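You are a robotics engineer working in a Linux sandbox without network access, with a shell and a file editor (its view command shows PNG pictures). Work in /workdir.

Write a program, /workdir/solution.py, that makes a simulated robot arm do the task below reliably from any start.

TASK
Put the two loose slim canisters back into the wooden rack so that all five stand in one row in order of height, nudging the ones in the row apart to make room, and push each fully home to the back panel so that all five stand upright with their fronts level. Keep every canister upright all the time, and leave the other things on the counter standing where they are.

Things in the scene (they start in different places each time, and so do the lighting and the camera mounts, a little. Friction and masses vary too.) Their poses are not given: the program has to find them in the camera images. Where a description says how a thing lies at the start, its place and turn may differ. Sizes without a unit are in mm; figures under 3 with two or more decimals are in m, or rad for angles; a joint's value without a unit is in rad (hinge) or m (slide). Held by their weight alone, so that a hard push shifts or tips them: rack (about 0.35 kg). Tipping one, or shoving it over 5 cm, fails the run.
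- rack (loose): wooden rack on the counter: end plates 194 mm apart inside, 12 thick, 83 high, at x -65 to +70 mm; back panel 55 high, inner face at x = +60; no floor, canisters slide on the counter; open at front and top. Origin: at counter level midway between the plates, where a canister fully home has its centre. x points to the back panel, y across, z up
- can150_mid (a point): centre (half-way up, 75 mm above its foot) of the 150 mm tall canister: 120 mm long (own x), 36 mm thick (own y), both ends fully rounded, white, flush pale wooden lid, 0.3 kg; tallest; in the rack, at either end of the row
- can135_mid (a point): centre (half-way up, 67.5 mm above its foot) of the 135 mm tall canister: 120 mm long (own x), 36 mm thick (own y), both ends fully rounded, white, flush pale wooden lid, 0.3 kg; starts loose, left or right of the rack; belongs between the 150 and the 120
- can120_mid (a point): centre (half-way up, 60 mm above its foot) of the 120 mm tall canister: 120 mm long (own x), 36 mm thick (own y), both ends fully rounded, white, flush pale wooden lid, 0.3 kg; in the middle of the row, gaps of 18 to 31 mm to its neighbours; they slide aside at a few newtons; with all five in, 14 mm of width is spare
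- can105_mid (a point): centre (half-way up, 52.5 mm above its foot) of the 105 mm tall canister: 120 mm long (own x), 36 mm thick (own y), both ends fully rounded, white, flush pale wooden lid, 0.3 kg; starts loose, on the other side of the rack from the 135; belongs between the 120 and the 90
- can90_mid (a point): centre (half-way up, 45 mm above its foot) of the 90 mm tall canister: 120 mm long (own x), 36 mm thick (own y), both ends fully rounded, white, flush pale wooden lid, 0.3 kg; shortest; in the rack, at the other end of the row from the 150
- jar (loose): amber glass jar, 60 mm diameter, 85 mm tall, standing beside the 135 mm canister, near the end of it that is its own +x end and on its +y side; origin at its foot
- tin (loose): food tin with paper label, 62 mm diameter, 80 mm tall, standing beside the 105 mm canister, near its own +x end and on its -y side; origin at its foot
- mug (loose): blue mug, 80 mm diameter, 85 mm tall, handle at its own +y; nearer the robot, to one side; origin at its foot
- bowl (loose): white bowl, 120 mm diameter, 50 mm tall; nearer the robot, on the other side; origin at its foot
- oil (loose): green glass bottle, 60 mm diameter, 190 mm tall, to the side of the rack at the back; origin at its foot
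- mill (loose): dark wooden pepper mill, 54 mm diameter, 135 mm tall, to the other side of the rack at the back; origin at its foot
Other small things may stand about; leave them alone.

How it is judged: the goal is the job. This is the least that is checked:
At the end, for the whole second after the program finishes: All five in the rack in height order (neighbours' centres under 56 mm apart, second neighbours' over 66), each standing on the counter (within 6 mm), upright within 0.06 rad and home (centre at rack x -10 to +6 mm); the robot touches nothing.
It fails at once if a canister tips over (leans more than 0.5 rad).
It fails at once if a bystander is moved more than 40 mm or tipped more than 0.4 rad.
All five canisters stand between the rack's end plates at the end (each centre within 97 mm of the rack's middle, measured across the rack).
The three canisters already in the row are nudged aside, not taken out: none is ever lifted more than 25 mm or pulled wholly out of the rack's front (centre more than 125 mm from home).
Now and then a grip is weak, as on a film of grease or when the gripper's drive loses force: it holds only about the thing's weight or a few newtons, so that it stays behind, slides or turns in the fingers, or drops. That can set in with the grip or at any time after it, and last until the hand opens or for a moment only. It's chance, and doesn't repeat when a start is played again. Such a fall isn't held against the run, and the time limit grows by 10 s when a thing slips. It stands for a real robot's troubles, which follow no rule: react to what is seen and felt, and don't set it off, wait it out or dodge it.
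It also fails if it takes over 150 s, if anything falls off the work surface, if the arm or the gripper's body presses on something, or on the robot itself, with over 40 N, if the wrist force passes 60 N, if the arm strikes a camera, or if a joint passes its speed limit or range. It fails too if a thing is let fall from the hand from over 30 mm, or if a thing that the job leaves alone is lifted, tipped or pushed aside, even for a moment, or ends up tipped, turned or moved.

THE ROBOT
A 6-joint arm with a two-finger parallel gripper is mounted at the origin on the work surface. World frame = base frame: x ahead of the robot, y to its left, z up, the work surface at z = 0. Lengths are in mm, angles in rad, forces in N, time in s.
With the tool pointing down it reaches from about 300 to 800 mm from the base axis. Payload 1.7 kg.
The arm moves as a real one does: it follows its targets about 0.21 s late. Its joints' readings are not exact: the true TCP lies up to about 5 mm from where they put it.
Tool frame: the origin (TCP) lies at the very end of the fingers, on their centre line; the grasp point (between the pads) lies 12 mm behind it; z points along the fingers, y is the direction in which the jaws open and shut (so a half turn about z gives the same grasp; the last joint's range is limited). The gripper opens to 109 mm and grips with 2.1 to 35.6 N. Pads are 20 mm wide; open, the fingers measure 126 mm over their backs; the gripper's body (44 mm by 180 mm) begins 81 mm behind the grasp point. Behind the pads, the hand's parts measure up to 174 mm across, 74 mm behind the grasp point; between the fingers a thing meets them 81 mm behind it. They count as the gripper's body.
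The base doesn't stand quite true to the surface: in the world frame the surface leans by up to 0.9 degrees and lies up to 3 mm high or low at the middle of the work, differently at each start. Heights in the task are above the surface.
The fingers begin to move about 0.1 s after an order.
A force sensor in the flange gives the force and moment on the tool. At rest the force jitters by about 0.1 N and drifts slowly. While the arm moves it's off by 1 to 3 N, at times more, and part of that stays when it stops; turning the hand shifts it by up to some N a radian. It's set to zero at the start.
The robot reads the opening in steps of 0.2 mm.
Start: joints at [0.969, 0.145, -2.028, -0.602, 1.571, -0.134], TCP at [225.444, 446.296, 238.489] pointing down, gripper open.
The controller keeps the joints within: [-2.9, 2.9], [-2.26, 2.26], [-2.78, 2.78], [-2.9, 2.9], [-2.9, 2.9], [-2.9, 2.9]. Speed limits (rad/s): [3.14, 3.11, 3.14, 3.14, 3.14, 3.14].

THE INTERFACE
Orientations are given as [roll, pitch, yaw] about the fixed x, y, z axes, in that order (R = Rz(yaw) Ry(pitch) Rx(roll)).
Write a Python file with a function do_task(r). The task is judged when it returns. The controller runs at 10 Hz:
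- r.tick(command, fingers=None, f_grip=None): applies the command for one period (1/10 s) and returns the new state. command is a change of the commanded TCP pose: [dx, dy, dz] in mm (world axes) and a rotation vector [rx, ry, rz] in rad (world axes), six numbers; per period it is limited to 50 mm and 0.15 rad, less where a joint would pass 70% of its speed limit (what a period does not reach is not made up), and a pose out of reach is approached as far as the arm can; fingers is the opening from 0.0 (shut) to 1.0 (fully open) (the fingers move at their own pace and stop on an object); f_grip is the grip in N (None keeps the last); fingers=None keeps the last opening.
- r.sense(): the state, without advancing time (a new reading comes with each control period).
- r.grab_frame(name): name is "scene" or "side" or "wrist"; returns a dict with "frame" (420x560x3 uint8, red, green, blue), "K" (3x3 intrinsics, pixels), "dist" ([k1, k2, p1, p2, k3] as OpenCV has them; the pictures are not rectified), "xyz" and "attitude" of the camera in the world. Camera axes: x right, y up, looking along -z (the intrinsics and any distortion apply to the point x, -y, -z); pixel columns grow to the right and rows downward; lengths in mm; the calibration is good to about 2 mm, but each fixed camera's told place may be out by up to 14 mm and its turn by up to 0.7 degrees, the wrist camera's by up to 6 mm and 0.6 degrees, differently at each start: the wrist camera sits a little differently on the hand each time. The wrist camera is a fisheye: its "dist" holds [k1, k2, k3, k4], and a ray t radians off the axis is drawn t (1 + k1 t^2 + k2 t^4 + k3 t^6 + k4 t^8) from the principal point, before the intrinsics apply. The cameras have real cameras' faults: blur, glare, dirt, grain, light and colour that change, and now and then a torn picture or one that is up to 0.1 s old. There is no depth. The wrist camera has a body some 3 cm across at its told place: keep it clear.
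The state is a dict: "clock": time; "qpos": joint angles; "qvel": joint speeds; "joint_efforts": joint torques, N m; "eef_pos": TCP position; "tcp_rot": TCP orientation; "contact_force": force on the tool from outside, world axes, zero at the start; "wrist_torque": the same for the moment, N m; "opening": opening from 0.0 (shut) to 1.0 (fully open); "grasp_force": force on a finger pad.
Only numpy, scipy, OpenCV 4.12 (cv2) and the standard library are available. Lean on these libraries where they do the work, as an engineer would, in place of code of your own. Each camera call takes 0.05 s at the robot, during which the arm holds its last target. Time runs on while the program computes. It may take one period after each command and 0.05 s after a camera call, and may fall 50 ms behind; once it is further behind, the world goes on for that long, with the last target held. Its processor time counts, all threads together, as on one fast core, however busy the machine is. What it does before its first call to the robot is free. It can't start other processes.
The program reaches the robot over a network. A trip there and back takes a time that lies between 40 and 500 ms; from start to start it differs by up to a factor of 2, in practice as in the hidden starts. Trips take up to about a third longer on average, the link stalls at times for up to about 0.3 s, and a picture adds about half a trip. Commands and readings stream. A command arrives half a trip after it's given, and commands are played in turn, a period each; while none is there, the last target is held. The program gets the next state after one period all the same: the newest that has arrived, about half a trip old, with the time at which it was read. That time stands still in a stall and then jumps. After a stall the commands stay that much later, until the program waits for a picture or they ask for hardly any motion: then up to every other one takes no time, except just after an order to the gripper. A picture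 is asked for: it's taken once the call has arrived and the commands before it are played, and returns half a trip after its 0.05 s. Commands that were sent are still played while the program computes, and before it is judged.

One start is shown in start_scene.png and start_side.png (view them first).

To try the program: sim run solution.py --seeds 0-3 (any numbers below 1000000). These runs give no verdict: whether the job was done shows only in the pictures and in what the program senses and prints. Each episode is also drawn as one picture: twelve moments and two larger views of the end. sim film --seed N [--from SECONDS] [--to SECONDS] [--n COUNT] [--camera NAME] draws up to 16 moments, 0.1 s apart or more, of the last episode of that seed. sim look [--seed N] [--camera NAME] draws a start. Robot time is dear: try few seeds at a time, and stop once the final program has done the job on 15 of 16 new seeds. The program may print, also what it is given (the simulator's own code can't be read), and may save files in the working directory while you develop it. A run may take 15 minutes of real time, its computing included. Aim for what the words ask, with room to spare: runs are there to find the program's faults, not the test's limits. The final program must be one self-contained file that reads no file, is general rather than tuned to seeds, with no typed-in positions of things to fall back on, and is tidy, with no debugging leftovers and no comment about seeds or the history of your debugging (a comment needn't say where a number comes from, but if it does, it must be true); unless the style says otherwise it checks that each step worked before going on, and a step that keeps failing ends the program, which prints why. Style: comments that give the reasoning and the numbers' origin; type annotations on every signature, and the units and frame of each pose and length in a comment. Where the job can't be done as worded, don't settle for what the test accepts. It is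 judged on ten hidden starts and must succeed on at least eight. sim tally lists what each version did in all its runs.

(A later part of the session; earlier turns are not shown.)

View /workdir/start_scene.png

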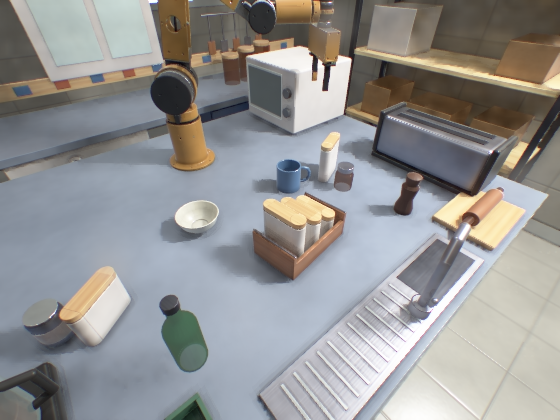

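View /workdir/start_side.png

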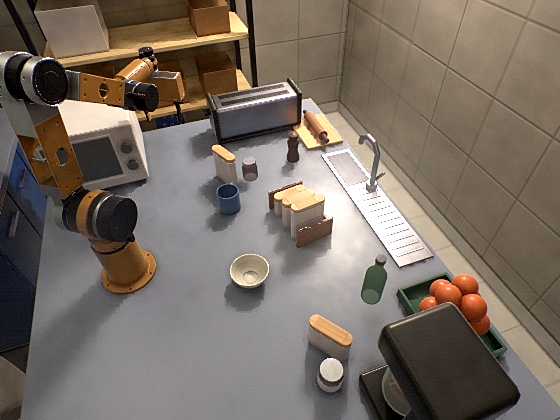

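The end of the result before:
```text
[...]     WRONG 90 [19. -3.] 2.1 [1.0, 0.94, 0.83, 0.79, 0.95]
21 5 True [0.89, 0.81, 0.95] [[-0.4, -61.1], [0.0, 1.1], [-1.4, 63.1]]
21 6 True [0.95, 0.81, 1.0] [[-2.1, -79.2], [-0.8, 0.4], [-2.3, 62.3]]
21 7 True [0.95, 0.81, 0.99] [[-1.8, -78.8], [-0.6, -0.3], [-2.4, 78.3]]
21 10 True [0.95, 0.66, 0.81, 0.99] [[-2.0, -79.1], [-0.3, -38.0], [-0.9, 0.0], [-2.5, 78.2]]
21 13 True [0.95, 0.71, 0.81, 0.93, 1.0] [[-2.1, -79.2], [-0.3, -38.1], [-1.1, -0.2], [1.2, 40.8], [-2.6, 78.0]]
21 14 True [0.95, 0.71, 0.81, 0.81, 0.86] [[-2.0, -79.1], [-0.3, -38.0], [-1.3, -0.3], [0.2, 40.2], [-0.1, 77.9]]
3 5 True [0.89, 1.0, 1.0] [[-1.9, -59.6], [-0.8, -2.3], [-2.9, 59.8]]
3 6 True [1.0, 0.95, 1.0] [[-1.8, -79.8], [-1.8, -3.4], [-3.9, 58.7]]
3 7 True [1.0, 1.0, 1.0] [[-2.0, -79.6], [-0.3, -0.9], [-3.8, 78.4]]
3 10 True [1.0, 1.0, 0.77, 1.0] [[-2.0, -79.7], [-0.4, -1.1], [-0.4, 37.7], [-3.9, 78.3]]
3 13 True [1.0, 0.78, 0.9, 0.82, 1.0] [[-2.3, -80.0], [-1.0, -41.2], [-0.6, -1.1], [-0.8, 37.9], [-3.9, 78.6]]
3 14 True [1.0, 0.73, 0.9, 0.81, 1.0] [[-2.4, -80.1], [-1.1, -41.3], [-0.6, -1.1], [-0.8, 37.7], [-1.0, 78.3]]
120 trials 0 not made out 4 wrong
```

```bash
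cd /workdir; sed -n 1,330p solution.py
```

```bash
cd /workdir; sed -n 330,745p solution.py; wc solution.py; awk 'length>104' solution.py | wc -l; python3 -m pyflakes solution.py
```

```text
"""Put two loose canisters back into the rack, in order of height, and push the row home.

Plan
 1. Survey the counter with the wrist camera. The known outlines of the lids, the rack and the
    robot's own fingers give the things' poses, the camera's true mount and the counter's lean.
 2. Make room. A canister pushed sideways near its top would tip, so the tallest and the middle
    one are held by the top and slid; the middle one shoves the shortest along, face to face.
 3. Carry each loose canister just above the counter, around the bystanders, so that a slip only
    sets it down. Stand it in the mouth of its gap and push it home with the shut fingers.
 4. Look, and push again whatever is not level.

Frames and units (mm, rad, N, s throughout)
 world    the robot's base frame.
 counter  the world frame tilted and raised so that the counter is z = 0. All planning is here.
 rack     x towards the back panel, y across, origin where a middle canister is home.
 tool     origin at the fingertips (TCP), z along the fingers, x towards the wrist camera.
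 A "spot" is [x, y, yaw] of a thing and a "pose" is [x, y, z, yaw] of the TCP with the fingers
 pointing down at the counter, both in the counter frame unless a comment says otherwise.
"""
from __future__ import annotations

from collections import Counter, deque
from dataclasses import dataclass, field
from functools import partial
from itertools import product
from typing import Any, Callable, Iterable, Sequence

import cv2
import numpy as np
from scipy.interpolate import CubicSpline
from scipy.optimize import approx_fprime, differential_evolution
from scipy.spatial.transform import Rotation

Array = np.ndarray
cv2.setNumThreads(1)  # the time of all threads is charged, so more threads gain nothing

# Sizes from the task description, mm.
HEIGHTS = (150, 135, 120, 105, 90)  # the canisters go by their heights, in the row's order
IN_ROW, LOOSE = (150, 120, 90), (135, 105)
HALF_LENGTH, RADIUS = 60.0, 18.0  # of a canister
HALF_FLAT = HALF_LENGTH - RADIUS  # of its flat sides
RACK_HALF_WIDTH = 97.0  # inside
MAX_OPENING = 109.0
FINGER_HALF_WIDTH, FINGER_THICKNESS = 10.0, 8.5  # along tool x; along tool y, at the pad
HAND_ABOVE_TCP = 86.0  # the widest parts begin 74 behind the grasp point, itself 12 behind the TCP
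# Sizes measured in wrist pictures, mm.
LID_THICKNESS = 12.0
FINGER_KNEE = 14.0  # 30 above its tip a finger bends out, until its back is this far from the pad


class StepFailed(Exception):
    """A step did not work; the message says why."""


# ------------------------------------------------------------------------------------ geometry

def transform(rotvec: Sequence[float], shift: Sequence[float]) -> Array:
    """4x4 matrix of a rotation vector (rad) followed by a shift (mm)."""
    matrix = np.eye(4)
    matrix[:3, :3] = cv2.Rodrigues(np.array(rotvec, float))[0]
    matrix[:3, 3] = shift
    return matrix


def from_rpy(rpy: Sequence[float], shift: Sequence[float]) -> Array:
    """4x4 matrix of the interface's roll, pitch, yaw (rad) and position (mm)."""
    return transform(Rotation.from_euler("xyz", rpy).as_rotvec(), shift)


def apply(matrix: Array, points: Array) -> Array:
    """Points (..., 3) carried by a 4x4 matrix."""
    return points @ matrix[:3, :3].T + matrix[:3, 3]


def turn(vectors: Array, angle: float | Array) -> Array:
    """Plane vectors (..., 2) turned by an angle (rad)."""
    cos, sin, x, y = np.cos(angle), np.sin(angle), vectors[..., 0], vectors[..., 1]
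    return np.stack([cos * x - sin * y, sin * x + cos * y], -1)


def spot_in(frame: Array, x: float, y: float = 0.0) -> Array:
    """The spot that lies at (x, y) mm in the axes of the spot `frame`, with the same yaw."""
    return np.append(frame[:2] + turn(np.array([x, y], float), frame[2]), frame[2])


def nearest_yaw(yaw: float, reference: float) -> float:
    """Of the yaws a half turn apart, which a canister cannot tell apart, the nearest one (rad)."""
    return reference + (yaw - reference + np.pi / 2) % np.pi - np.pi / 2


def relative(spot: Array, frame: Array) -> Array:
    """A canister's spot in the axes of the spot `frame`."""
    return np.append(turn(spot[:2] - frame[:2], -frame[2]), nearest_yaw(spot[2] - frame[2], 0.0))


def box_distance(points: Array, half_x: float, half_y: float) -> Array:
    """Distance (mm) of plane points (..., 2) from a rectangle centred on their frame's origin."""
    return np.hypot(np.maximum(abs(points[..., 0]) - half_x, 0),
                    np.maximum(abs(points[..., 1]) - half_y, 0))


def straight_edge(start: Sequence[float], end: Sequence[float], count: int,
                  *tail: float) -> Array:
    """`count` rows of a point between start and end, each followed by the values `tail`."""
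    return np.hstack([np.linspace(start, end, count), np.tile(tail, (count, 1))])


@dataclass
class Thing:
    """A canister or the rack. Its shape is given in its own frame, in mm."""
    outline: Array  # rows of x, y, outward normal x, y, and lowest and highest z of the wood there
    solids: list[tuple[float, ...]]  # upright rounded boxes: x, y, half x, half y, radius, top
    spot: Array
    support: float = 0.0  # share of its visible outline that the last fit found in the pictures

    @property
    def is_canister(self) -> bool:
        return len(self.solids) == 1


def make_canister(height: float, spot: Array) -> Thing:
    """A canister, whose visible outline is that of its lid."""
    angles = np.linspace(-1.4, 1.4, 13)
    normals = np.stack([np.cos(angles), np.sin(angles)], 1)
    half = np.vstack([np.hstack([normals * RADIUS + [HALF_FLAT, 0], normals]),
                      straight_edge((HALF_FLAT, RADIUS), (-HALF_FLAT, RADIUS), 17, 0, 1)])
    outline = np.vstack([half, -half])
    outline = np.hstack([outline, np.tile([height - LID_THICKNESS, height], (len(outline), 1))])
    return Thing(outline, [(0, 0, HALF_FLAT, 0, RADIUS, height)], spot)


def make_rack(spot: Array) -> Thing:
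    """The rack, by its outer edges. The plates' tops are rounded, so these appear some 4 mm lower."""
    edges = [straight_edge((70, -90), (70, 90), 30, 1, 0, 0, 55)]
    solids = [(65, 0, 5, RACK_HALF_WIDTH, 0, 55)]
    for side in (-1, 1):
        edges += [straight_edge((-60, side * 109), (65, side * 109), 22, 0, side, 0, 79),
                  straight_edge((-65, side * 101), (-65, side * 105), 3, -1, 0, 0, 82)]
        solids.append((2.5, side * 103, 67.5, 6, 0, 83))
    return Thing(np.vstack(edges), solids, spot)


# -------------------------------------------------------------------------------------- vision

COUNTER_PIVOT = np.array([550.0, 0.0, 0.0])  # world, mm: mid-reach, about which the lean is taken
CELL = 3.0  # mm, of the search maps; they cover the arm's reach ahead of its base
GRID = np.stack(np.meshgrid(np.arange(220, 820, CELL), np.arange(-600, 600, CELL),
                            indexing="ij"), -1)  # counter x, y of every cell
KERNEL_OFFSETS = np.stack(np.mgrid[-24:25, -24:25], -1) * CELL  # covers a lid or the bowl
ANY_YAW = np.arange(-np.pi / 2, np.pi / 2, np.pi / 24)  # half a step moves a lid's end 4 mm
IN_REACH = abs(np.linalg.norm(GRID, axis=-1) - 570) < 280


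@dataclass
class Calibration:
    """What the robot is told only roughly, and finds out from its pictures."""
    mount: Array = field(default_factory=lambda: np.eye(4))  # true camera in the told camera frame
    counter: Array = field(default_factory=lambda: np.eye(4))  # counter frame in the world


class View:
    """One wrist picture, with the features that the searches use."""

    def __init__(self, frame: dict[str, Any], camera_in_tool: Array, opening: float) -> None:
        """camera_in_tool: the told mount (4x4); opening: of the fingers, mm."""
        self.intrinsics = np.array(frame["K"], float)
        self.distortion = np.array(frame["dist"], float)[:4]
        self.camera = self.camera_in_world(frame)
        self.camera_in_tool = camera_in_tool
        self.opening = opening
        self.colour = cv2.GaussianBlur(frame["frame"].astype(np.float32), (0, 0), 0.8)
        self.grey = self.colour.mean(2)
        # Dividing by the light near by takes out exposure and vignetting.
        coarse = cv2.resize(self.grey, None, fx=0.1, fy=0.1, interpolation=cv2.INTER_AREA)
        self.light = cv2.resize(cv2.GaussianBlur(coarse, (0, 0), 3), self.grey.shape[::-1]) + 8
        # Red minus blue sets wood off from white, grey and blue alike, and glare adds none.
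        # Mostly green in place of red favours the lids over the rack, even if red is burnt out.
        red, green, blue = np.moveaxis(self.colour, 2, 0) / self.light
        self.wood = red - blue
        self.pale_wood = 1.5 * (0.85 * green + 0.15 * red - blue)
        self.darkness = -self.grey / self.light

    @staticmethod
    def camera_in_world(frame: dict[str, Any]) -> Array:
        """The told camera pose (4x4), with OpenCV's axes: y down, looking along z."""
        return from_rpy(frame["attitude"], frame["xyz"]) @ np.diag([1.0, -1.0, -1.0, 1.0])

    def tint(self) -> Array:
        """Logarithm of the colours over the counter's, which fills most of the picture's middle."""
        logs = np.log(self.colour + 5)
        return logs - np.median(logs[60:260:4, 140:420:4], axis=(0, 1))

    def eye(self, calibration: Calibration) -> Array:
        """The true camera pose (4x4) in the counter frame."""
        return np.linalg.inv(calibration.counter) @ self.camera @ calibration.mount

    def project(self, eye: Array, points: Array) -> Array:
        """Pixels (..., 2) of points (..., 3) given in the same frame as the camera pose `eye`."""
        return self.pixels(apply(np.linalg.inv(eye), points))

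    def pixels(self, rays: Array) -> Array:
        """Pixels (..., 2) of points (..., 3) in the camera frame."""
        flat = rays[..., :2] / np.maximum(rays[..., 2:], 1.0)
        if not flat.size:
            return flat
        return cv2.fisheye.distortPoints(flat.reshape(-1, 1, 2), self.intrinsics,
                                         self.distortion).reshape(flat.shape)

    def open_sight(self, calibration: Calibration, margin: int) -> Array:
        """1 where the picture shows the scene, 0 within `margin` pixels of the hand or the rim."""
        eye = self.camera_in_tool @ calibration.mount
        mask = np.zeros(self.grey.shape, np.uint8)
        cv2.circle(mask, tuple(int(c) for c in self.intrinsics[:2, 2]), 275, 1, -1)
        # Tool frame: the body's front edge hides all behind it; the fingers are boxes in steps.
        edge = self.project(eye, np.linspace((22, -130, -86), (22, 130, -86), 15))
        shapes = [np.vstack([edge, edge[::-1] + [0, 400]])]
        for side in (-1, 1):
            for back, z_range in ((FINGER_THICKNESS, (0, -30)), (FINGER_KNEE, (-30, -86))):
                corners = np.array([(x, side * (self.opening / 2 + y), z)
                                    for x in (-11, 11) for y in (0, back) for z in z_range])
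                shapes.append(cv2.convexHull(self.project(eye, corners).astype(np.float32)))
        for shape in shapes:
            cv2.fillPoly(mask, [np.round(shape).astype(np.int32).reshape(-1, 2)], 0)
        mask = cv2.erode(mask, np.ones((2 * margin + 1,) * 2, np.uint8), borderValue=0)
        return mask.astype(np.float32)


def sample(image: Array, pixels: Array) -> Array:
    """An image's values at pixels (rows, columns, 2); 0 outside it."""
    return cv2.remap(image, pixels.astype(np.float32), None, cv2.INTER_LINEAR)


class Overhead:
    """Maps that lay several views over one another on a level plane. Whatever lies at that
    plane's height falls on the same cells in all of them; all else is smeared out."""

    def __init__(self, views: Sequence[View], calibration: Calibration) -> None:
        self.views = views
        self.eyes = [view.eye(calibration) for view in views]
        self.sights = [view.open_sight(calibration, 4) for view in views]

    def layers(self, images: Sequence[Array], height: float) -> tuple[Array, Array]:
        """One image per view as a map of the plane at `height` (mm), and each cell's weight."""
        points = np.dstack([GRID, np.full(GRID.shape[:2], height)])[::2, ::2]
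        maps, weights = [], []
        for view, eye, sight, image in zip(self.views, self.eyes, self.sights, images):
            # Slanting views are coarser and more often blocked, so they count for less.
            steepness = (eye[2, 3] - height) / np.linalg.norm(points - eye[:3, 3], axis=-1)
            # Projecting every other cell and interpolating is as good, and quicker.
            coarse = np.dstack([view.project(eye, points), steepness ** 2]).astype(np.float32)
            fine = cv2.warpAffine(coarse, 2 * np.eye(2, 3), GRID.shape[1::-1],
                                  borderMode=cv2.BORDER_REPLICATE)
            maps.append(sample(image, fine[..., :2]))
            weights.append(sample(sight, fine[..., :2]) * fine[..., 2])
        return np.array(maps), np.array(weights)

    def mean(self, images: Sequence[Array], height: float) -> Array:
        """Mean map of one image per view on the plane at `height` (mm)."""
        maps, weights = self.layers(images, height)
        return (maps * weights).sum(0) / (weights.sum(0) + 0.02)

    def least(self, images: Sequence[Array], height: float) -> Array:
        """Per cell of the plane at `height` (mm), the least value in the views that see it well."""
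        maps, weights = self.layers(images, height)
        return np.where(weights >= 0.5 * weights.max(0), maps, np.inf).min(0)

    def lid_scores(self, height: float, yaws: Array, rim_weight: float) -> Array:
        """Per yaw and cell, how much woodier a lid at `height` (mm) is than the rim about it.
        A rim weight of 2 scores the straight edge of any larger wooden thing as zero."""
        wood = self.mean([np.clip(view.pale_wood * 2, 0, 1) for view in self.views], height)
        scores = []
        for yaw in yaws:
            outside = box_distance(turn(KERNEL_OFFSETS, -yaw), HALF_FLAT, 0) - RADIUS
            lid, rim = outside < -1, (outside > 2) & (outside < 10)
            scores.append(cv2.filter2D(wood, -1, lid / lid.sum() - rim_weight * rim / rim.sum()))
        return np.array(scores)

    def rim_scores(self, radius: float, height: float) -> Array:
        """Per cell, the share of a circle (mm) about it along which the pictures have an edge."""
        edges, total = 0.0, 0.02
        for colour, weight in zip(*self.layers([view.colour / view.light[..., None]
                                                for view in self.views], height)):
            dx, dy = (cv2.Sobel(colour, -1, *order, scale=0.125) for order in ((0, 1), (1, 0)))
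            xx, yy, xy = (np.einsum("ijk,ijk->ij", a, b) for a, b in ((dx, dx), (dy, dy), (dx, dy)))
            # Doubled angles make an edge count the same whichever side of it is the brighter;
            # the division makes faint and strong edges count alike, but not the grain.
            edges = edges + np.array([xx - yy, 2 * xy]) * weight / (xx + yy + 0.004)
            total = total + weight
        x, y = KERNEL_OFFSETS[..., 0], KERNEL_OFFSETS[..., 1]
        ring = np.exp(-((np.hypot(x, y) - radius) / 3) ** 2)
        angle = 2 * np.arctan2(y, x)
        return sum(cv2.filter2D(part / total, -1, ring * wave(angle) / ring.sum())
                   for part, wave in zip(edges, (np.cos, np.sin)))

    def column_scores(self, tints: Sequence[Array]) -> Array:
        """Per cell, how fully a tall, slim thing standing there has a tint, from foot to shoulder."""
        images = [np.clip(tint * 3, 0, 1) for tint in tints]
        column = np.min([self.mean(images, height) for height in (25, 70, 115)], 0)
        return cv2.GaussianBlur(column, (0, 0), 4) - cv2.GaussianBlur(column, (0, 0), 12)


def best_cell(scores: Array, allowed: Array) -> tuple[int, ...]:
    """Index of the best allowed cell of a map, or of a stack of maps."""
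    return np.unravel_index(np.argmax(np.where(allowed, scores, -np.inf)), scores.shape)


def best_spot(scores: Array, yaws: Array, allowed: Array) -> tuple[float, Array]:
    """The best score in a stack of maps, one for each yaw, and the spot that has it."""
    index = best_cell(scores, allowed)
    return scores[index], np.append(GRID[index[1:]], yaws[index[0]])


def distance_map(centre: Array) -> Array:
    """Every cell's distance (mm) from a point of the counter."""
    return np.linalg.norm(GRID - centre[:2], axis=-1)


def find_row(overhead: Overhead) -> dict[int, Thing]:
    """The three canisters in the rack, to a few mm: three parallel lids of falling height."""
    yaws = np.arange(-0.8, 0.81, 0.1)  # the rack's open front faces the robot, roughly
    pitch = 2 * RADIUS + (18 + 31) / 2  # between centres, give or take 7 mm
    maps = {height: overhead.lid_scores(height, yaws, 1.0) for height in IN_ROW}

    def abreast(height: int, across: float) -> Array:
        """Per yaw and cell, the best score for a lid about `across` mm to the cell's left."""
        return np.array([cv2.warpAffine(
            cv2.dilate(scores, np.ones((5, 5), np.uint8)),
            np.array([[1, 0, -across * np.cos(yaw) / CELL], [0, 1, across * np.sin(yaw) / CELL]]),
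            scores.shape[::-1]) for scores, yaw in zip(maps[height], yaws)])
```

```text

    rows = {across: best_spot(maps[120] + abreast(150, across) + abreast(90, -across), yaws,
                              IN_REACH) for across in (pitch, -pitch)}
    across = max(rows, key=lambda key: rows[key][0])
    middle = rows[across][1]
    return {height: make_canister(height, best_spot(
        maps[height], yaws, distance_map(spot_in(middle, 0, across * place)) < 12)[1])
        for height, place in zip(IN_ROW, (1, 0, -1))}


def find_rack(views: Sequence[View], row: dict[int, Thing], calibration: Calibration) -> Thing:
    """The rack about a row that has been fitted: where its outline has the most wood inside."""
    middle = np.mean([canister.spot for canister in row.values()], 0)

    def contrast(rack: Thing) -> float:
        total = 0.0
        for view in views:
            eye = view.eye(calibration)
            points, directions = seen_outline(rack, row.values(), eye)
            normals = np.cross(directions, [0, 0, 1])
            eye = np.linalg.inv(placement(rack.spot)) @ eye
            if len(points):
                inner, outer = sample(view.wood, view.project(
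                    eye, np.array([points - 3 * normals, points + 3 * normals])))
                total += np.clip(inner - outer, -0.2, 0.2).sum()
        return total

    # The row leaves at most 50 mm free at one end, so the rack's middle is within 25 of its own.
    rack = max((make_rack(spot_in(middle, 0, y)) for y in range(-27, 28, 3)), key=contrast)
    return max((make_rack(spot_in(rack.spot, x)) for x in range(-6, 25, 3)), key=contrast)


def find_loose(overhead: Overhead, rack: Thing) -> dict[int, Thing]:
    """The two loose canisters, to a few mm: one on either side of the rack."""
    maps = {height: overhead.lid_scores(height, ANY_YAW, 2.0) for height in LOOSE}
    in_rack = turn(GRID - rack.spot[:2], -rack.spot[2])
    clear = IN_REACH & (box_distance(in_rack, 70, 109) > RADIUS)
    choices = [{height: best_spot(maps[height], ANY_YAW,
                                  clear & (side * (GRID[..., 1] - rack.spot[1]) > 0))
                for height, side in zip(LOOSE, sides)} for sides in ((1, -1), (-1, 1))]
    choice = max(choices, key=lambda found: sum(score for score, _ in found.values()))
    return {height: make_canister(height, spot) for height, (_, spot) in choice.items()}


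def height_map(things: Iterable[Thing]) -> Array:
    """Per cell, the top (mm) of whichever of `things` stands there; 0 on bare counter."""
    tops = np.zeros(GRID.shape[:2], np.uint8)
    for thing in things:
        local = turn(GRID - thing.spot[:2], -thing.spot[2])
        for x, y, half_x, half_y, radius, top in thing.solids:
            tops[box_distance(local - [x, y], half_x, half_y) <= radius + CELL / 2] = top
    return tops


def find_bystanders(overhead: Overhead, canisters: dict[int, Thing], rack: Thing) -> Array:
    """Height map (mm) of the six listed bystanders. Each has to score half of the least that it
    was seen to score in poor light."""
    empty = height_map([rack, *canisters.values()]) == 0
    tops = np.zeros(GRID.shape[:2], np.uint8)

    def paint(centre: Array, radius: float, top: int) -> None:
        np.maximum(tops, top, out=tops, where=distance_map(centre) <= radius + CELL / 2)

    def take(name: str, scores: Array, least: float, allowed: Array, radius: float,
             top: int) -> Array:
        room = cv2.distanceTransform((empty & (tops == 0)).astype(np.uint8), cv2.DIST_L2, 5) * CELL
        cell = best_cell(scores, allowed & (room > radius - 10))
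        if scores[cell] < least:
            raise StepFailed(f"cannot find the {name}, so no way round it is safe")
        paint(GRID[cell], radius, top)
        return GRID[cell]

    nearer = GRID[..., 0] < rack.spot[0]
    take("bowl", overhead.rim_scores(60, 50), 0.28, nearer, 60, 50)
    mug = take("mug", overhead.rim_scores(39, 85), 0.25, nearer, 40, 85)
    take("jar", overhead.rim_scores(28, 85), 0.15, distance_map(canisters[135].spot) < 125, 30, 85)
    take("tin", overhead.rim_scores(30, 80), 0.2, distance_map(canisters[105].spot) < 125, 31, 80)

    # The handle is a narrow blue streak just outside the mug, whose own smear is broad.
    # Every streak that could be it is kept clear of.
    tints = [view.tint() for view in overhead.views]
    blue = overhead.mean([tint[..., 2] - tint[..., 0] for tint in tints], 68)
    streaks = cv2.GaussianBlur(cv2.morphologyEx(blue, cv2.MORPH_TOPHAT, np.ones((7, 7))), (0, 0), 2)
    ring = abs(distance_map(mug) - 58) < CELL / 2
    for handle in GRID[ring & (streaks >= 0.6 * streaks[ring].max())]:
        paint(handle, 14, 80)

    # Bottle and mill stand on opposite sides, which tells them from green and brown fittings.
    green = overhead.column_scores([2 * t[..., 1] - t[..., 0] - t[..., 2] for t in tints])
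    brown = overhead.column_scores([(t[..., 0] - t[..., 1]) * (view.darkness > -1)
                                    for t, view in zip(tints, overhead.views)])
    sides = [IN_REACH & (side * (GRID[..., 1] - rack.spot[1]) > 130) for side in (1, -1)]
    oil_side, mill_side = max(sides, sides[::-1],
                              key=lambda pair: green[pair[0]].max() + brown[pair[1]].max())
    paint(take("oil bottle", green, 0.14, oil_side, 33, 150), 22, 190)  # body, then neck
    take("pepper mill", brown, 0.1, mill_side, 30, 135)
    return tops


def find_strays(overhead: Overhead, known: Array) -> Array:
    """Cells (a boolean map) with something unlisted on them: where every good view has edges
    that are sharper than a shadow's and that the height map `known` does not explain."""
    cells, tops = GRID[::2, ::2][known[::2, ::2] > 0], known[::2, ::2][known[::2, ::2] > 0]
    volume = np.vstack([np.column_stack([cells, tops * share]) for share in np.linspace(0, 1, 12)])
    images = []
    for view, eye in zip(overhead.views, overhead.eyes):
        logs = np.log(view.colour + 15)
        dx, dy = (cv2.Sobel(logs, -1, *order, scale=0.125) for order in ((1, 0), (0, 1)))
        edges = np.sqrt(dx * dx + dy * dy).max(2)
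        explained = np.zeros(edges.shape, np.uint8)
        columns, rows = np.round(view.project(eye, volume)).astype(int).T
        explained[rows.clip(0, edges.shape[0] - 1), columns.clip(0, edges.shape[1] - 1)] = 1
        edges[cv2.dilate(explained, np.ones((15, 15))) > 0] = 0
        images.append(cv2.dilate(edges, np.ones((9, 9))))
    strays = (overhead.least(images, 25) > 0.09).astype(np.uint8)
    return cv2.morphologyEx(strays, cv2.MORPH_OPEN, np.ones((6, 6))) > 0


def seen_outline(thing: Thing, others: Iterable[Thing], eye: Array) -> tuple[Array, Array]:
    """Points and anticlockwise directions (n, 3), in the thing's frame, where its wood ends for
    this eye: at the foot of a side that faces it, else at the top. Hidden points are left out."""
    xy, normals = thing.outline[:, :2], thing.outline[:, 2:4]
    on_counter = thing.spot[:2] + turn(xy, thing.spot[2])
    facing = np.sum(turn(normals, thing.spot[2]) * (eye[:2, 3] - on_counter), 1) > 0
    z = np.where(facing, thing.outline[:, 4], thing.outline[:, 5])
    seen = np.ones(len(z), bool)
    for other in others:
        for x, y, half_x, half_y, radius, top in other.solids if other is not thing else []:
            share = np.linspace(0, 1, 12)[:, None] * (top - z) / (eye[2, 3] - z)
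            ray = on_counter + share[..., None] * (eye[:2, 3] - on_counter)
            local = turn(ray - other.spot[:2], -other.spot[2]) - [x, y]
            crossed = box_distance(local, half_x, half_y) < radius + 2
            # A lower canister hides nothing, but against its lid there is no edge to see.
            seen &= ~np.where(z < top, crossed.any(0), crossed[-1] & other.is_canister)
    return np.column_stack([xy, z])[seen], np.column_stack([turn(normals, np.pi / 2), 0 * z])[seen]


def finger_outline(opening: float) -> tuple[Array, Array]:
    """Points and directions (n, 3), tool frame, of the black fingertips' backs and ends, running
    anticlockwise as the camera sees them."""
    edges = []
    for side in (-1, 1):
        back = side * (opening / 2 + FINGER_THICKNESS)
        edges += [straight_edge((FINGER_HALF_WIDTH, back, -3), (FINGER_HALF_WIDTH, back, -25),
                                10, 0, 0, side),
                  straight_edge((FINGER_HALF_WIDTH, back - side * 2, 0),
                                (FINGER_HALF_WIDTH, back - side * 4, 0), 4, 0, -1, 0)]
    return np.vstack(edges)[:, :3], np.vstack(edges)[:, 3:]


@dataclass
class Edges:
    """The edges found along one outline in one picture. For speed, how far the outline misses
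    each (pixels, outward) is kept as a linear function of the model's pose in the camera."""
    slopes: Array  # (n, 16), per entry of that 4x4 pose
    offsets: Array
    weights: Array  # from 0 for no edge to 1 for a clear one
    ends: Array  # +1 or -1 where the outline faces along the model's x, 0 along its sides

    def misses(self, in_camera: Array) -> Array:
        """Per edge, by how many pixels the outline lies outside it at this pose (4x4)."""
        return self.slopes @ in_camera.ravel() + self.offsets


def find_edges(view: View, image: Array, sight: Array, in_camera: Array,
               outline: tuple[Array, Array], reach: float) -> Edges:
    """Search `reach` pixels across an outline for the steepest outward fall of `image`.
    in_camera (4x4) carries the outline's points and directions into the camera frame."""
    points, directions = outline
    rays = apply(in_camera, points)
    pixels = view.pixels(rays)
    keep = sample(sight, pixels[None])[0] > 0.99 if len(points) else np.zeros(0, bool)
    if not keep.any():
        return Edges(np.zeros((0, 16)), np.zeros(0), np.zeros(0), np.zeros(0))
    points, directions, rays, pixels = points[keep], directions[keep], rays[keep], pixels[keep]
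    along = view.pixels(apply(in_camera, points + directions)) - pixels
    outward = turn(along, np.pi / 2) / np.linalg.norm(along, axis=1, keepdims=True)

    steps = np.arange(-reach - 1, reach + 1.1, 0.25)
    across = pixels[:, None] + steps[:, None] * outward[:, None]
    profile = sample(image, across)
    # The fall is taken over 2 pixels, about the width of a blurred edge.
    fall = (profile[:, :-8] - profile[:, 8:]) * sample(sight, across[:, 4:-4])
    steps = steps[4:-4]
    best = np.argmax(fall * (1 - 0.3 * (steps / reach) ** 2), 1)
    # The centroid of the peak's top is steadier in grain than the peak itself.
    peak = fall[np.arange(len(best)), best]
    top = np.maximum(fall - 0.8 * peak[:, None], 0) * (abs(steps - steps[best, None]) <= 1.5) + 1e-9
    weights = np.clip(peak / 0.15 - 0.15, 0, 1) * (abs(steps[best]) < reach - 0.2)

    per_mm = np.einsum("nkp,np->nk", view.pixels(rays[:, None] + np.eye(4, 3)) - pixels[:, None],
                       outward)
    slopes = (per_mm[:, :, None] * np.column_stack([points, np.ones(len(points))])[:, None])
    slopes = slopes.reshape(-1, 16)
    return Edges(slopes, -top @ steps / top.sum(1) - slopes @ in_camera.ravel(), weights,
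                 np.sign(directions[:, 1]) * (abs(directions[:, 1]) > 0.7))


def placement(spot: Array) -> Array:
    """A thing's frame (4x4) in the counter frame."""
    return transform((0, 0, spot[2]), (spot[0], spot[1], 0))


def without_lids(sight: Array, view: View, eye: Array, scene: Iterable[Thing]) -> Array:
    """A view's `sight` less the canisters' lids and the 2 pixels of blur about them."""
    sight = sight.copy()
    for canister in (thing for thing in scene if thing.is_canister):
        rims = np.vstack([canister.outline[:, [0, 1, level]] for level in (4, 5)])
        pixels = np.round(view.project(eye, apply(placement(canister.spot), rims)))
        hull = cv2.convexHull(pixels.astype(np.int32))
        cv2.polylines(cv2.fillConvexPoly(sight, hull, 0), [hull], True, 0, 4)
    return sight


def fit(views: Sequence[View], things: Sequence[Thing], scene: Iterable[Thing],
        calibration: Calibration, reaches: Sequence[float], calibrate: bool = False) -> None:
    """Move `things` until their outlines lie on the edges in the views, with one round for each
    search reach (pixels). `scene` is all that may hide them. With `calibrate` the camera's mount
    and the counter's plane are fitted too, and the fingers' outlines count as well."""
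    first_spots = np.array([thing.spot for thing in things])
    first_mount, first_counter = calibration.mount, calibration.counter
    # The unknowns are scaled by how far they may be out (rad, mm), which also makes each a prior.
    lean = 0.005 * (np.ptp(first_spots[:, 1]) > 300)  # it shows only between things far apart
    spreads = [np.tile([20.0, 20.0, 0.3], len(things)),
               np.array([0.7]),  # pixels by which blur widens every wooden outline
               np.array([0.006] * 3 + [4.0] * 3) * calibrate,  # the mount, after the task's limits
               np.array([lean, lean, 4.0]) * calibrate,  # the counter's plane, likewise
               np.tile([0.001] * 3 + [0.4] * 3, len(views)) * calibrate]  # the arm's changing error
    scale, cuts = np.concatenate(spreads), np.cumsum([len(s) for s in spreads])[:-1]

    def adopt(unknowns: Array) -> tuple[Array, float]:
        """Put a guess into the models. Returns per view the pose in the camera (4x4) of each
        thing and lastly of the tool, and the outlines' widening."""
        values = scale.copy()
        values[scale > 0] *= unknowns
        shifts, (widening,), mount, (roll, pitch, rise), wobbles = np.split(values, cuts)
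        for thing, spot in zip(things, first_spots + shifts.reshape(-1, 3)):
            thing.spot = spot
        calibration.mount = first_mount @ transform(mount[:3], mount[3:])
        calibration.counter = (first_counter @ transform((roll, pitch, 0), COUNTER_PIVOT)
                               @ transform((0, 0, 0), [0, 0, rise] - COUNTER_PIVOT))
        eyes = np.array([[view.eye(calibration) @ transform(wobble[:3], wobble[3:]),
                          view.camera_in_tool @ calibration.mount]
                         for view, wobble in zip(views, wobbles.reshape(-1, 6))])
        inverse = np.linalg.inv(eyes)
        placed = inverse[:, :1] @ np.array([placement(thing.spot) for thing in things])
        return np.concatenate([placed, inverse[:, 1:]], 1), widening

    def misses(unknowns: Array) -> Array:
        poses, widening = adopt(unknowns)
        return np.concatenate([edges.misses(poses[i, k]) + widening * (k < len(things))
                               for (i, k), edges in matches.items()])

    unknowns = np.zeros(np.count_nonzero(scale))
    for reach in reaches:
        poses, _ = adopt(unknowns)
        matches = {}
        for i, view in enumerate(views):
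            sight, eye = view.open_sight(calibration, 4), view.eye(calibration)
            for k, thing in enumerate(things):
                # A lid's strong edge would draw the faint edge of a plate next to it.
                images = ((view.pale_wood, sight) if thing.is_canister
                          else (view.wood, without_lids(sight, view, eye, scene)))
                matches[i, k] = find_edges(view, *images, poses[i, k],
                                           seen_outline(thing, scene, eye), reach)
            if calibrate:
                matches[i, len(things)] = find_edges(view, view.darkness, np.ones_like(sight),
                                                     poses[i, -1], finger_outline(view.opening), reach)
        # One linearised step, reweighted so that edges far off the outline lose their say.
        clarity = np.concatenate([edges.weights for edges in matches.values()])
        if not clarity.any():
            break
        errors, jacobian = misses(unknowns), approx_fprime(unknowns, misses, 1e-4)
        step = np.zeros_like(unknowns)
        for tolerance in np.geomspace(reach, 0.7, 5):
            weighted = jacobian.T * clarity / (1 + ((errors + jacobian @ step) / tolerance) ** 2)
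            step = -np.linalg.solve(weighted @ jacobian + np.eye(len(step)),
                                    weighted @ errors + unknowns)
        unknowns = unknowns + step
    poses, widening = adopt(unknowns)
    for k, thing in enumerate(things):
        hits = np.concatenate([
            (matches[i, k].weights > 0.2) & (abs(matches[i, k].misses(poses[i, k]) + widening) < 1.5)
            for i in range(len(views))])
        # Each end counts as much as both sides: a lid that is out lengthwise still fits along those.
        ends = np.concatenate([matches[i, k].ends for i in range(len(views))])
        parts = (-1, 0, 1) if thing.is_canister else (0, 1)  # the plates' fronts are too small
        thing.support = np.mean([hits[ends == part].sum() / max(np.sum(ends == part), 6)
                                 for part in parts])


# ------------------------------------------------------------------------------------ planning

MARGIN = 14.0  # mm kept beside things: 3 for the map, 5 for the arm cutting corners, 6 to spare
# The counter's height is known to about 3 mm, and the arm was seen to dip by up to 6 where a
# joint reverses.
HEADROOM = 14.0  # mm kept above things
CARRY_LIFT = 14.0  # mm kept above the counter
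STRAY_TOP = 100  # mm; an unlisted thing's height is not measured, and is taken to be this
LOW_TCP = 76.0  # mm: the lowest TCP that still keeps the hand 12 above the tallest canister
MOUTH_X = -78.0  # rack x of the TCP at which open fingers are still 7 in front of the row
LANE_X = -142.0  # rack x of a canister's centre at which its nose is a margin clear of the rack
YAW_ARM = 200.0  # mm of travel that a turn of 1 rad counts as

Part = tuple[Array, float, float]  # points (n, 2), the radius about them, and the underside's z


def hand_parts(behind: float, tcp_z: float) -> list[Part]:
    """The half-open fingers and the hand's body, for a TCP `behind` the frame's origin (mm)."""
    return [(np.linspace((-behind, -26), (-behind, 26), 4), 14, tcp_z),
            (np.linspace((-behind, -72), (-behind, 72), 7), 28, tcp_z + HAND_ABOVE_TCP)]


@dataclass
class Grip:
    """How a loose canister is held."""
    yaw: float  # of the hand at the pick, counter frame
    behind: float  # mm from the canister's centre back to the TCP
    tcp_z: float  # mm above the canister's foot

    def parts(self) -> list[Part]:
        """Canister and hand, in the canister's frame."""
        canister = (np.linspace((-HALF_FLAT, 0), (HALF_FLAT, 0), 7), RADIUS, 0.0)
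        return [canister, *hand_parts(self.behind, self.tcp_z)]

    def poses(self, spots: Array, lifts: Array | float) -> Array:
        """The poses that hold the canister at `spots` (..., 3), `lifts` mm above the counter."""
        xy = spots[..., :2] + turn(np.array([-self.behind, 0.0]), spots[..., 2])
        return np.stack([xy[..., 0], xy[..., 1], self.tcp_z + lifts + 0 * spots[..., 2],
                         spots[..., 2]], -1)


class Obstacles:
    """A height map (mm) that tells how high something has to be raised to clear it."""

    def __init__(self, *maps: Array) -> None:
        self.tops = np.max(maps, 0).astype(np.uint8)
        self.swollen: dict[int, Array] = {}

    def lift(self, spots: Array, parts: Sequence[Part], margin: float) -> Array:
        """Per spot (..., 3), the rise (mm) that `parts` need over all within `margin` of them."""
        needed = np.zeros(spots.shape[:-1])
        for points, radius, underside in parts:
            size = 2 * round((radius + margin) / CELL) + 1
            if size not in self.swollen:
                self.swollen[size] = cv2.dilate(
                    self.tops, cv2.getStructuringElement(cv2.MORPH_ELLIPSE, (size, size)))
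            xy = spots[..., None, :2] + turn(points, spots[..., None, 2])
            cells = np.round((xy - GRID[0, 0]) / CELL).astype(int).clip(0, np.array(GRID.shape[:2]) - 1)
            top = self.swollen[size][cells[..., 0], cells[..., 1]].max(-1)
            needed = np.maximum(needed, np.where(top > 0, top + (HEADROOM - underside), 0))
        return needed


def path_lengths(path: Array) -> Array:
    """Lengths (mm) of the steps between spots or poses (..., n, 3 or 4), turns included."""
    steps = np.diff(path, axis=-2)
    return np.hypot(np.linalg.norm(steps[..., :-1], axis=-1), steps[..., -1] * YAW_ARM)


def hand_yaws(spot: Array, final_yaw: float) -> list[float]:
    """The hand's yaws (rad) for gripping a canister at a spot, the one nearer `final_yaw` first."""
    near = nearest_yaw(spot[2], final_yaw)
    # The last joint stands at the bearing less the yaw, and is kept 0.3 rad inside its range.
    return [yaw for yaw in (near, near - np.copysign(np.pi, near - final_yaw))
            if abs(np.arctan2(spot[1], spot[0]) - yaw) < 2.6]


def choose_grip(height: int, spot: Array, yaws: Sequence[float], gap: Array, at_pick: Obstacles,
                at_gap: Obstacles) -> Grip:
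    """The best grip with room at both ends of the carry; `gap` is the canister's home spot.
    Best is central, where weight cannot turn it, and deep, so that a slip stays in the fingers.
    A grip further back sets the canister deeper in the rack, if something stands in front."""
    for margin, behind, tcp_z, yaw in product((10, 5), (0, 10, 20, 30),
                                              (LOW_TCP, 90, height - 22, height - 12), yaws):
        grip = Grip(yaw, behind, tcp_z)
        # The canister already stands clear at the pick, so only the hand needs room there.
        if max(at_pick.lift(np.append(spot[:2], yaw), grip.parts()[1:], margin),
               at_gap.lift(spot_in(gap, MOUTH_X + behind), grip.parts(), margin)) <= HEADROOM / 2:
            return grip
    raise StepFailed(f"there is no room to pick up the {height} mm canister and set it in its gap")


def plan_route(start: Array, end: Array, grip: Grip, obstacles: Obstacles) -> Array:
    """Spots (n, 3) of a smooth, short route between two spots that stays low where it can."""
    def routes(bends: Array, count: int) -> Array:
        """The straight route, pulled aside at three knots by each column of `bends` (9, m)."""
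        basis = CubicSpline(np.linspace(0, 1, 5), np.eye(5)[:, 1:4], bc_type="natural")
        return (np.linspace(start, end, count)
                + basis(np.linspace(0, 1, count)) @ bends.T.reshape(-1, 3, 3))

    def costs(bends: Array) -> Array:
        spots = routes(bends, 50)
        lifts = obstacles.lift(spots, grip.parts(), MARGIN + 3)
        near = obstacles.lift(spots, grip.parts(), 2 * MARGIN) > CARRY_LIFT
        # The turn is kept from the route's outer end, where the hand could swing into a fitting.
        tcp = grip.poses(spots, 0.0)
        span = abs(tcp[..., 1]) + 90 * abs(np.cos(tcp[..., 3]))
        astray = (np.maximum(abs(np.hypot(tcp[..., 0], tcp[..., 1]) - 560) - 225, 0)
                  + np.maximum(340 - spots[..., 0], 0)
                  + np.maximum(span - np.maximum(span[:, :1], 450), 0))
        rates = 1 + np.maximum(lifts - CARRY_LIFT, 0) / 4 + 1.5 * near + 2 * astray
        # Even a short hop is dear: it is only up there that a slip can topple the canister.
        return np.sum(path_lengths(spots) * (rates[:, 1:] + rates[:, :-1]) / 2, 1) + 8 * lifts.max(1)

    best = differential_evolution(costs, [(-200, 200), (-200, 200), (-1.2, 1.2)] * 3, x0=np.zeros(9),
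                                  popsize=8, maxiter=70, tol=0.002, recombination=0.9, rng=0,
                                  vectorized=True, updating="deferred", polish=False)
    return routes(best.x[:, None], 200)[0]


def ramped(route: Array, lifts: Array) -> Array:
    """The lowest lifts (mm) along a route that are nowhere below `lifts` nor steeper than 2:1."""
    along = np.append(0, np.cumsum(path_lengths(route)))
    return np.maximum(np.max(lifts - 2 * abs(along[:, None] - along), 1), CARRY_LIFT)

 1295  8888 69943 solution.py
1
```

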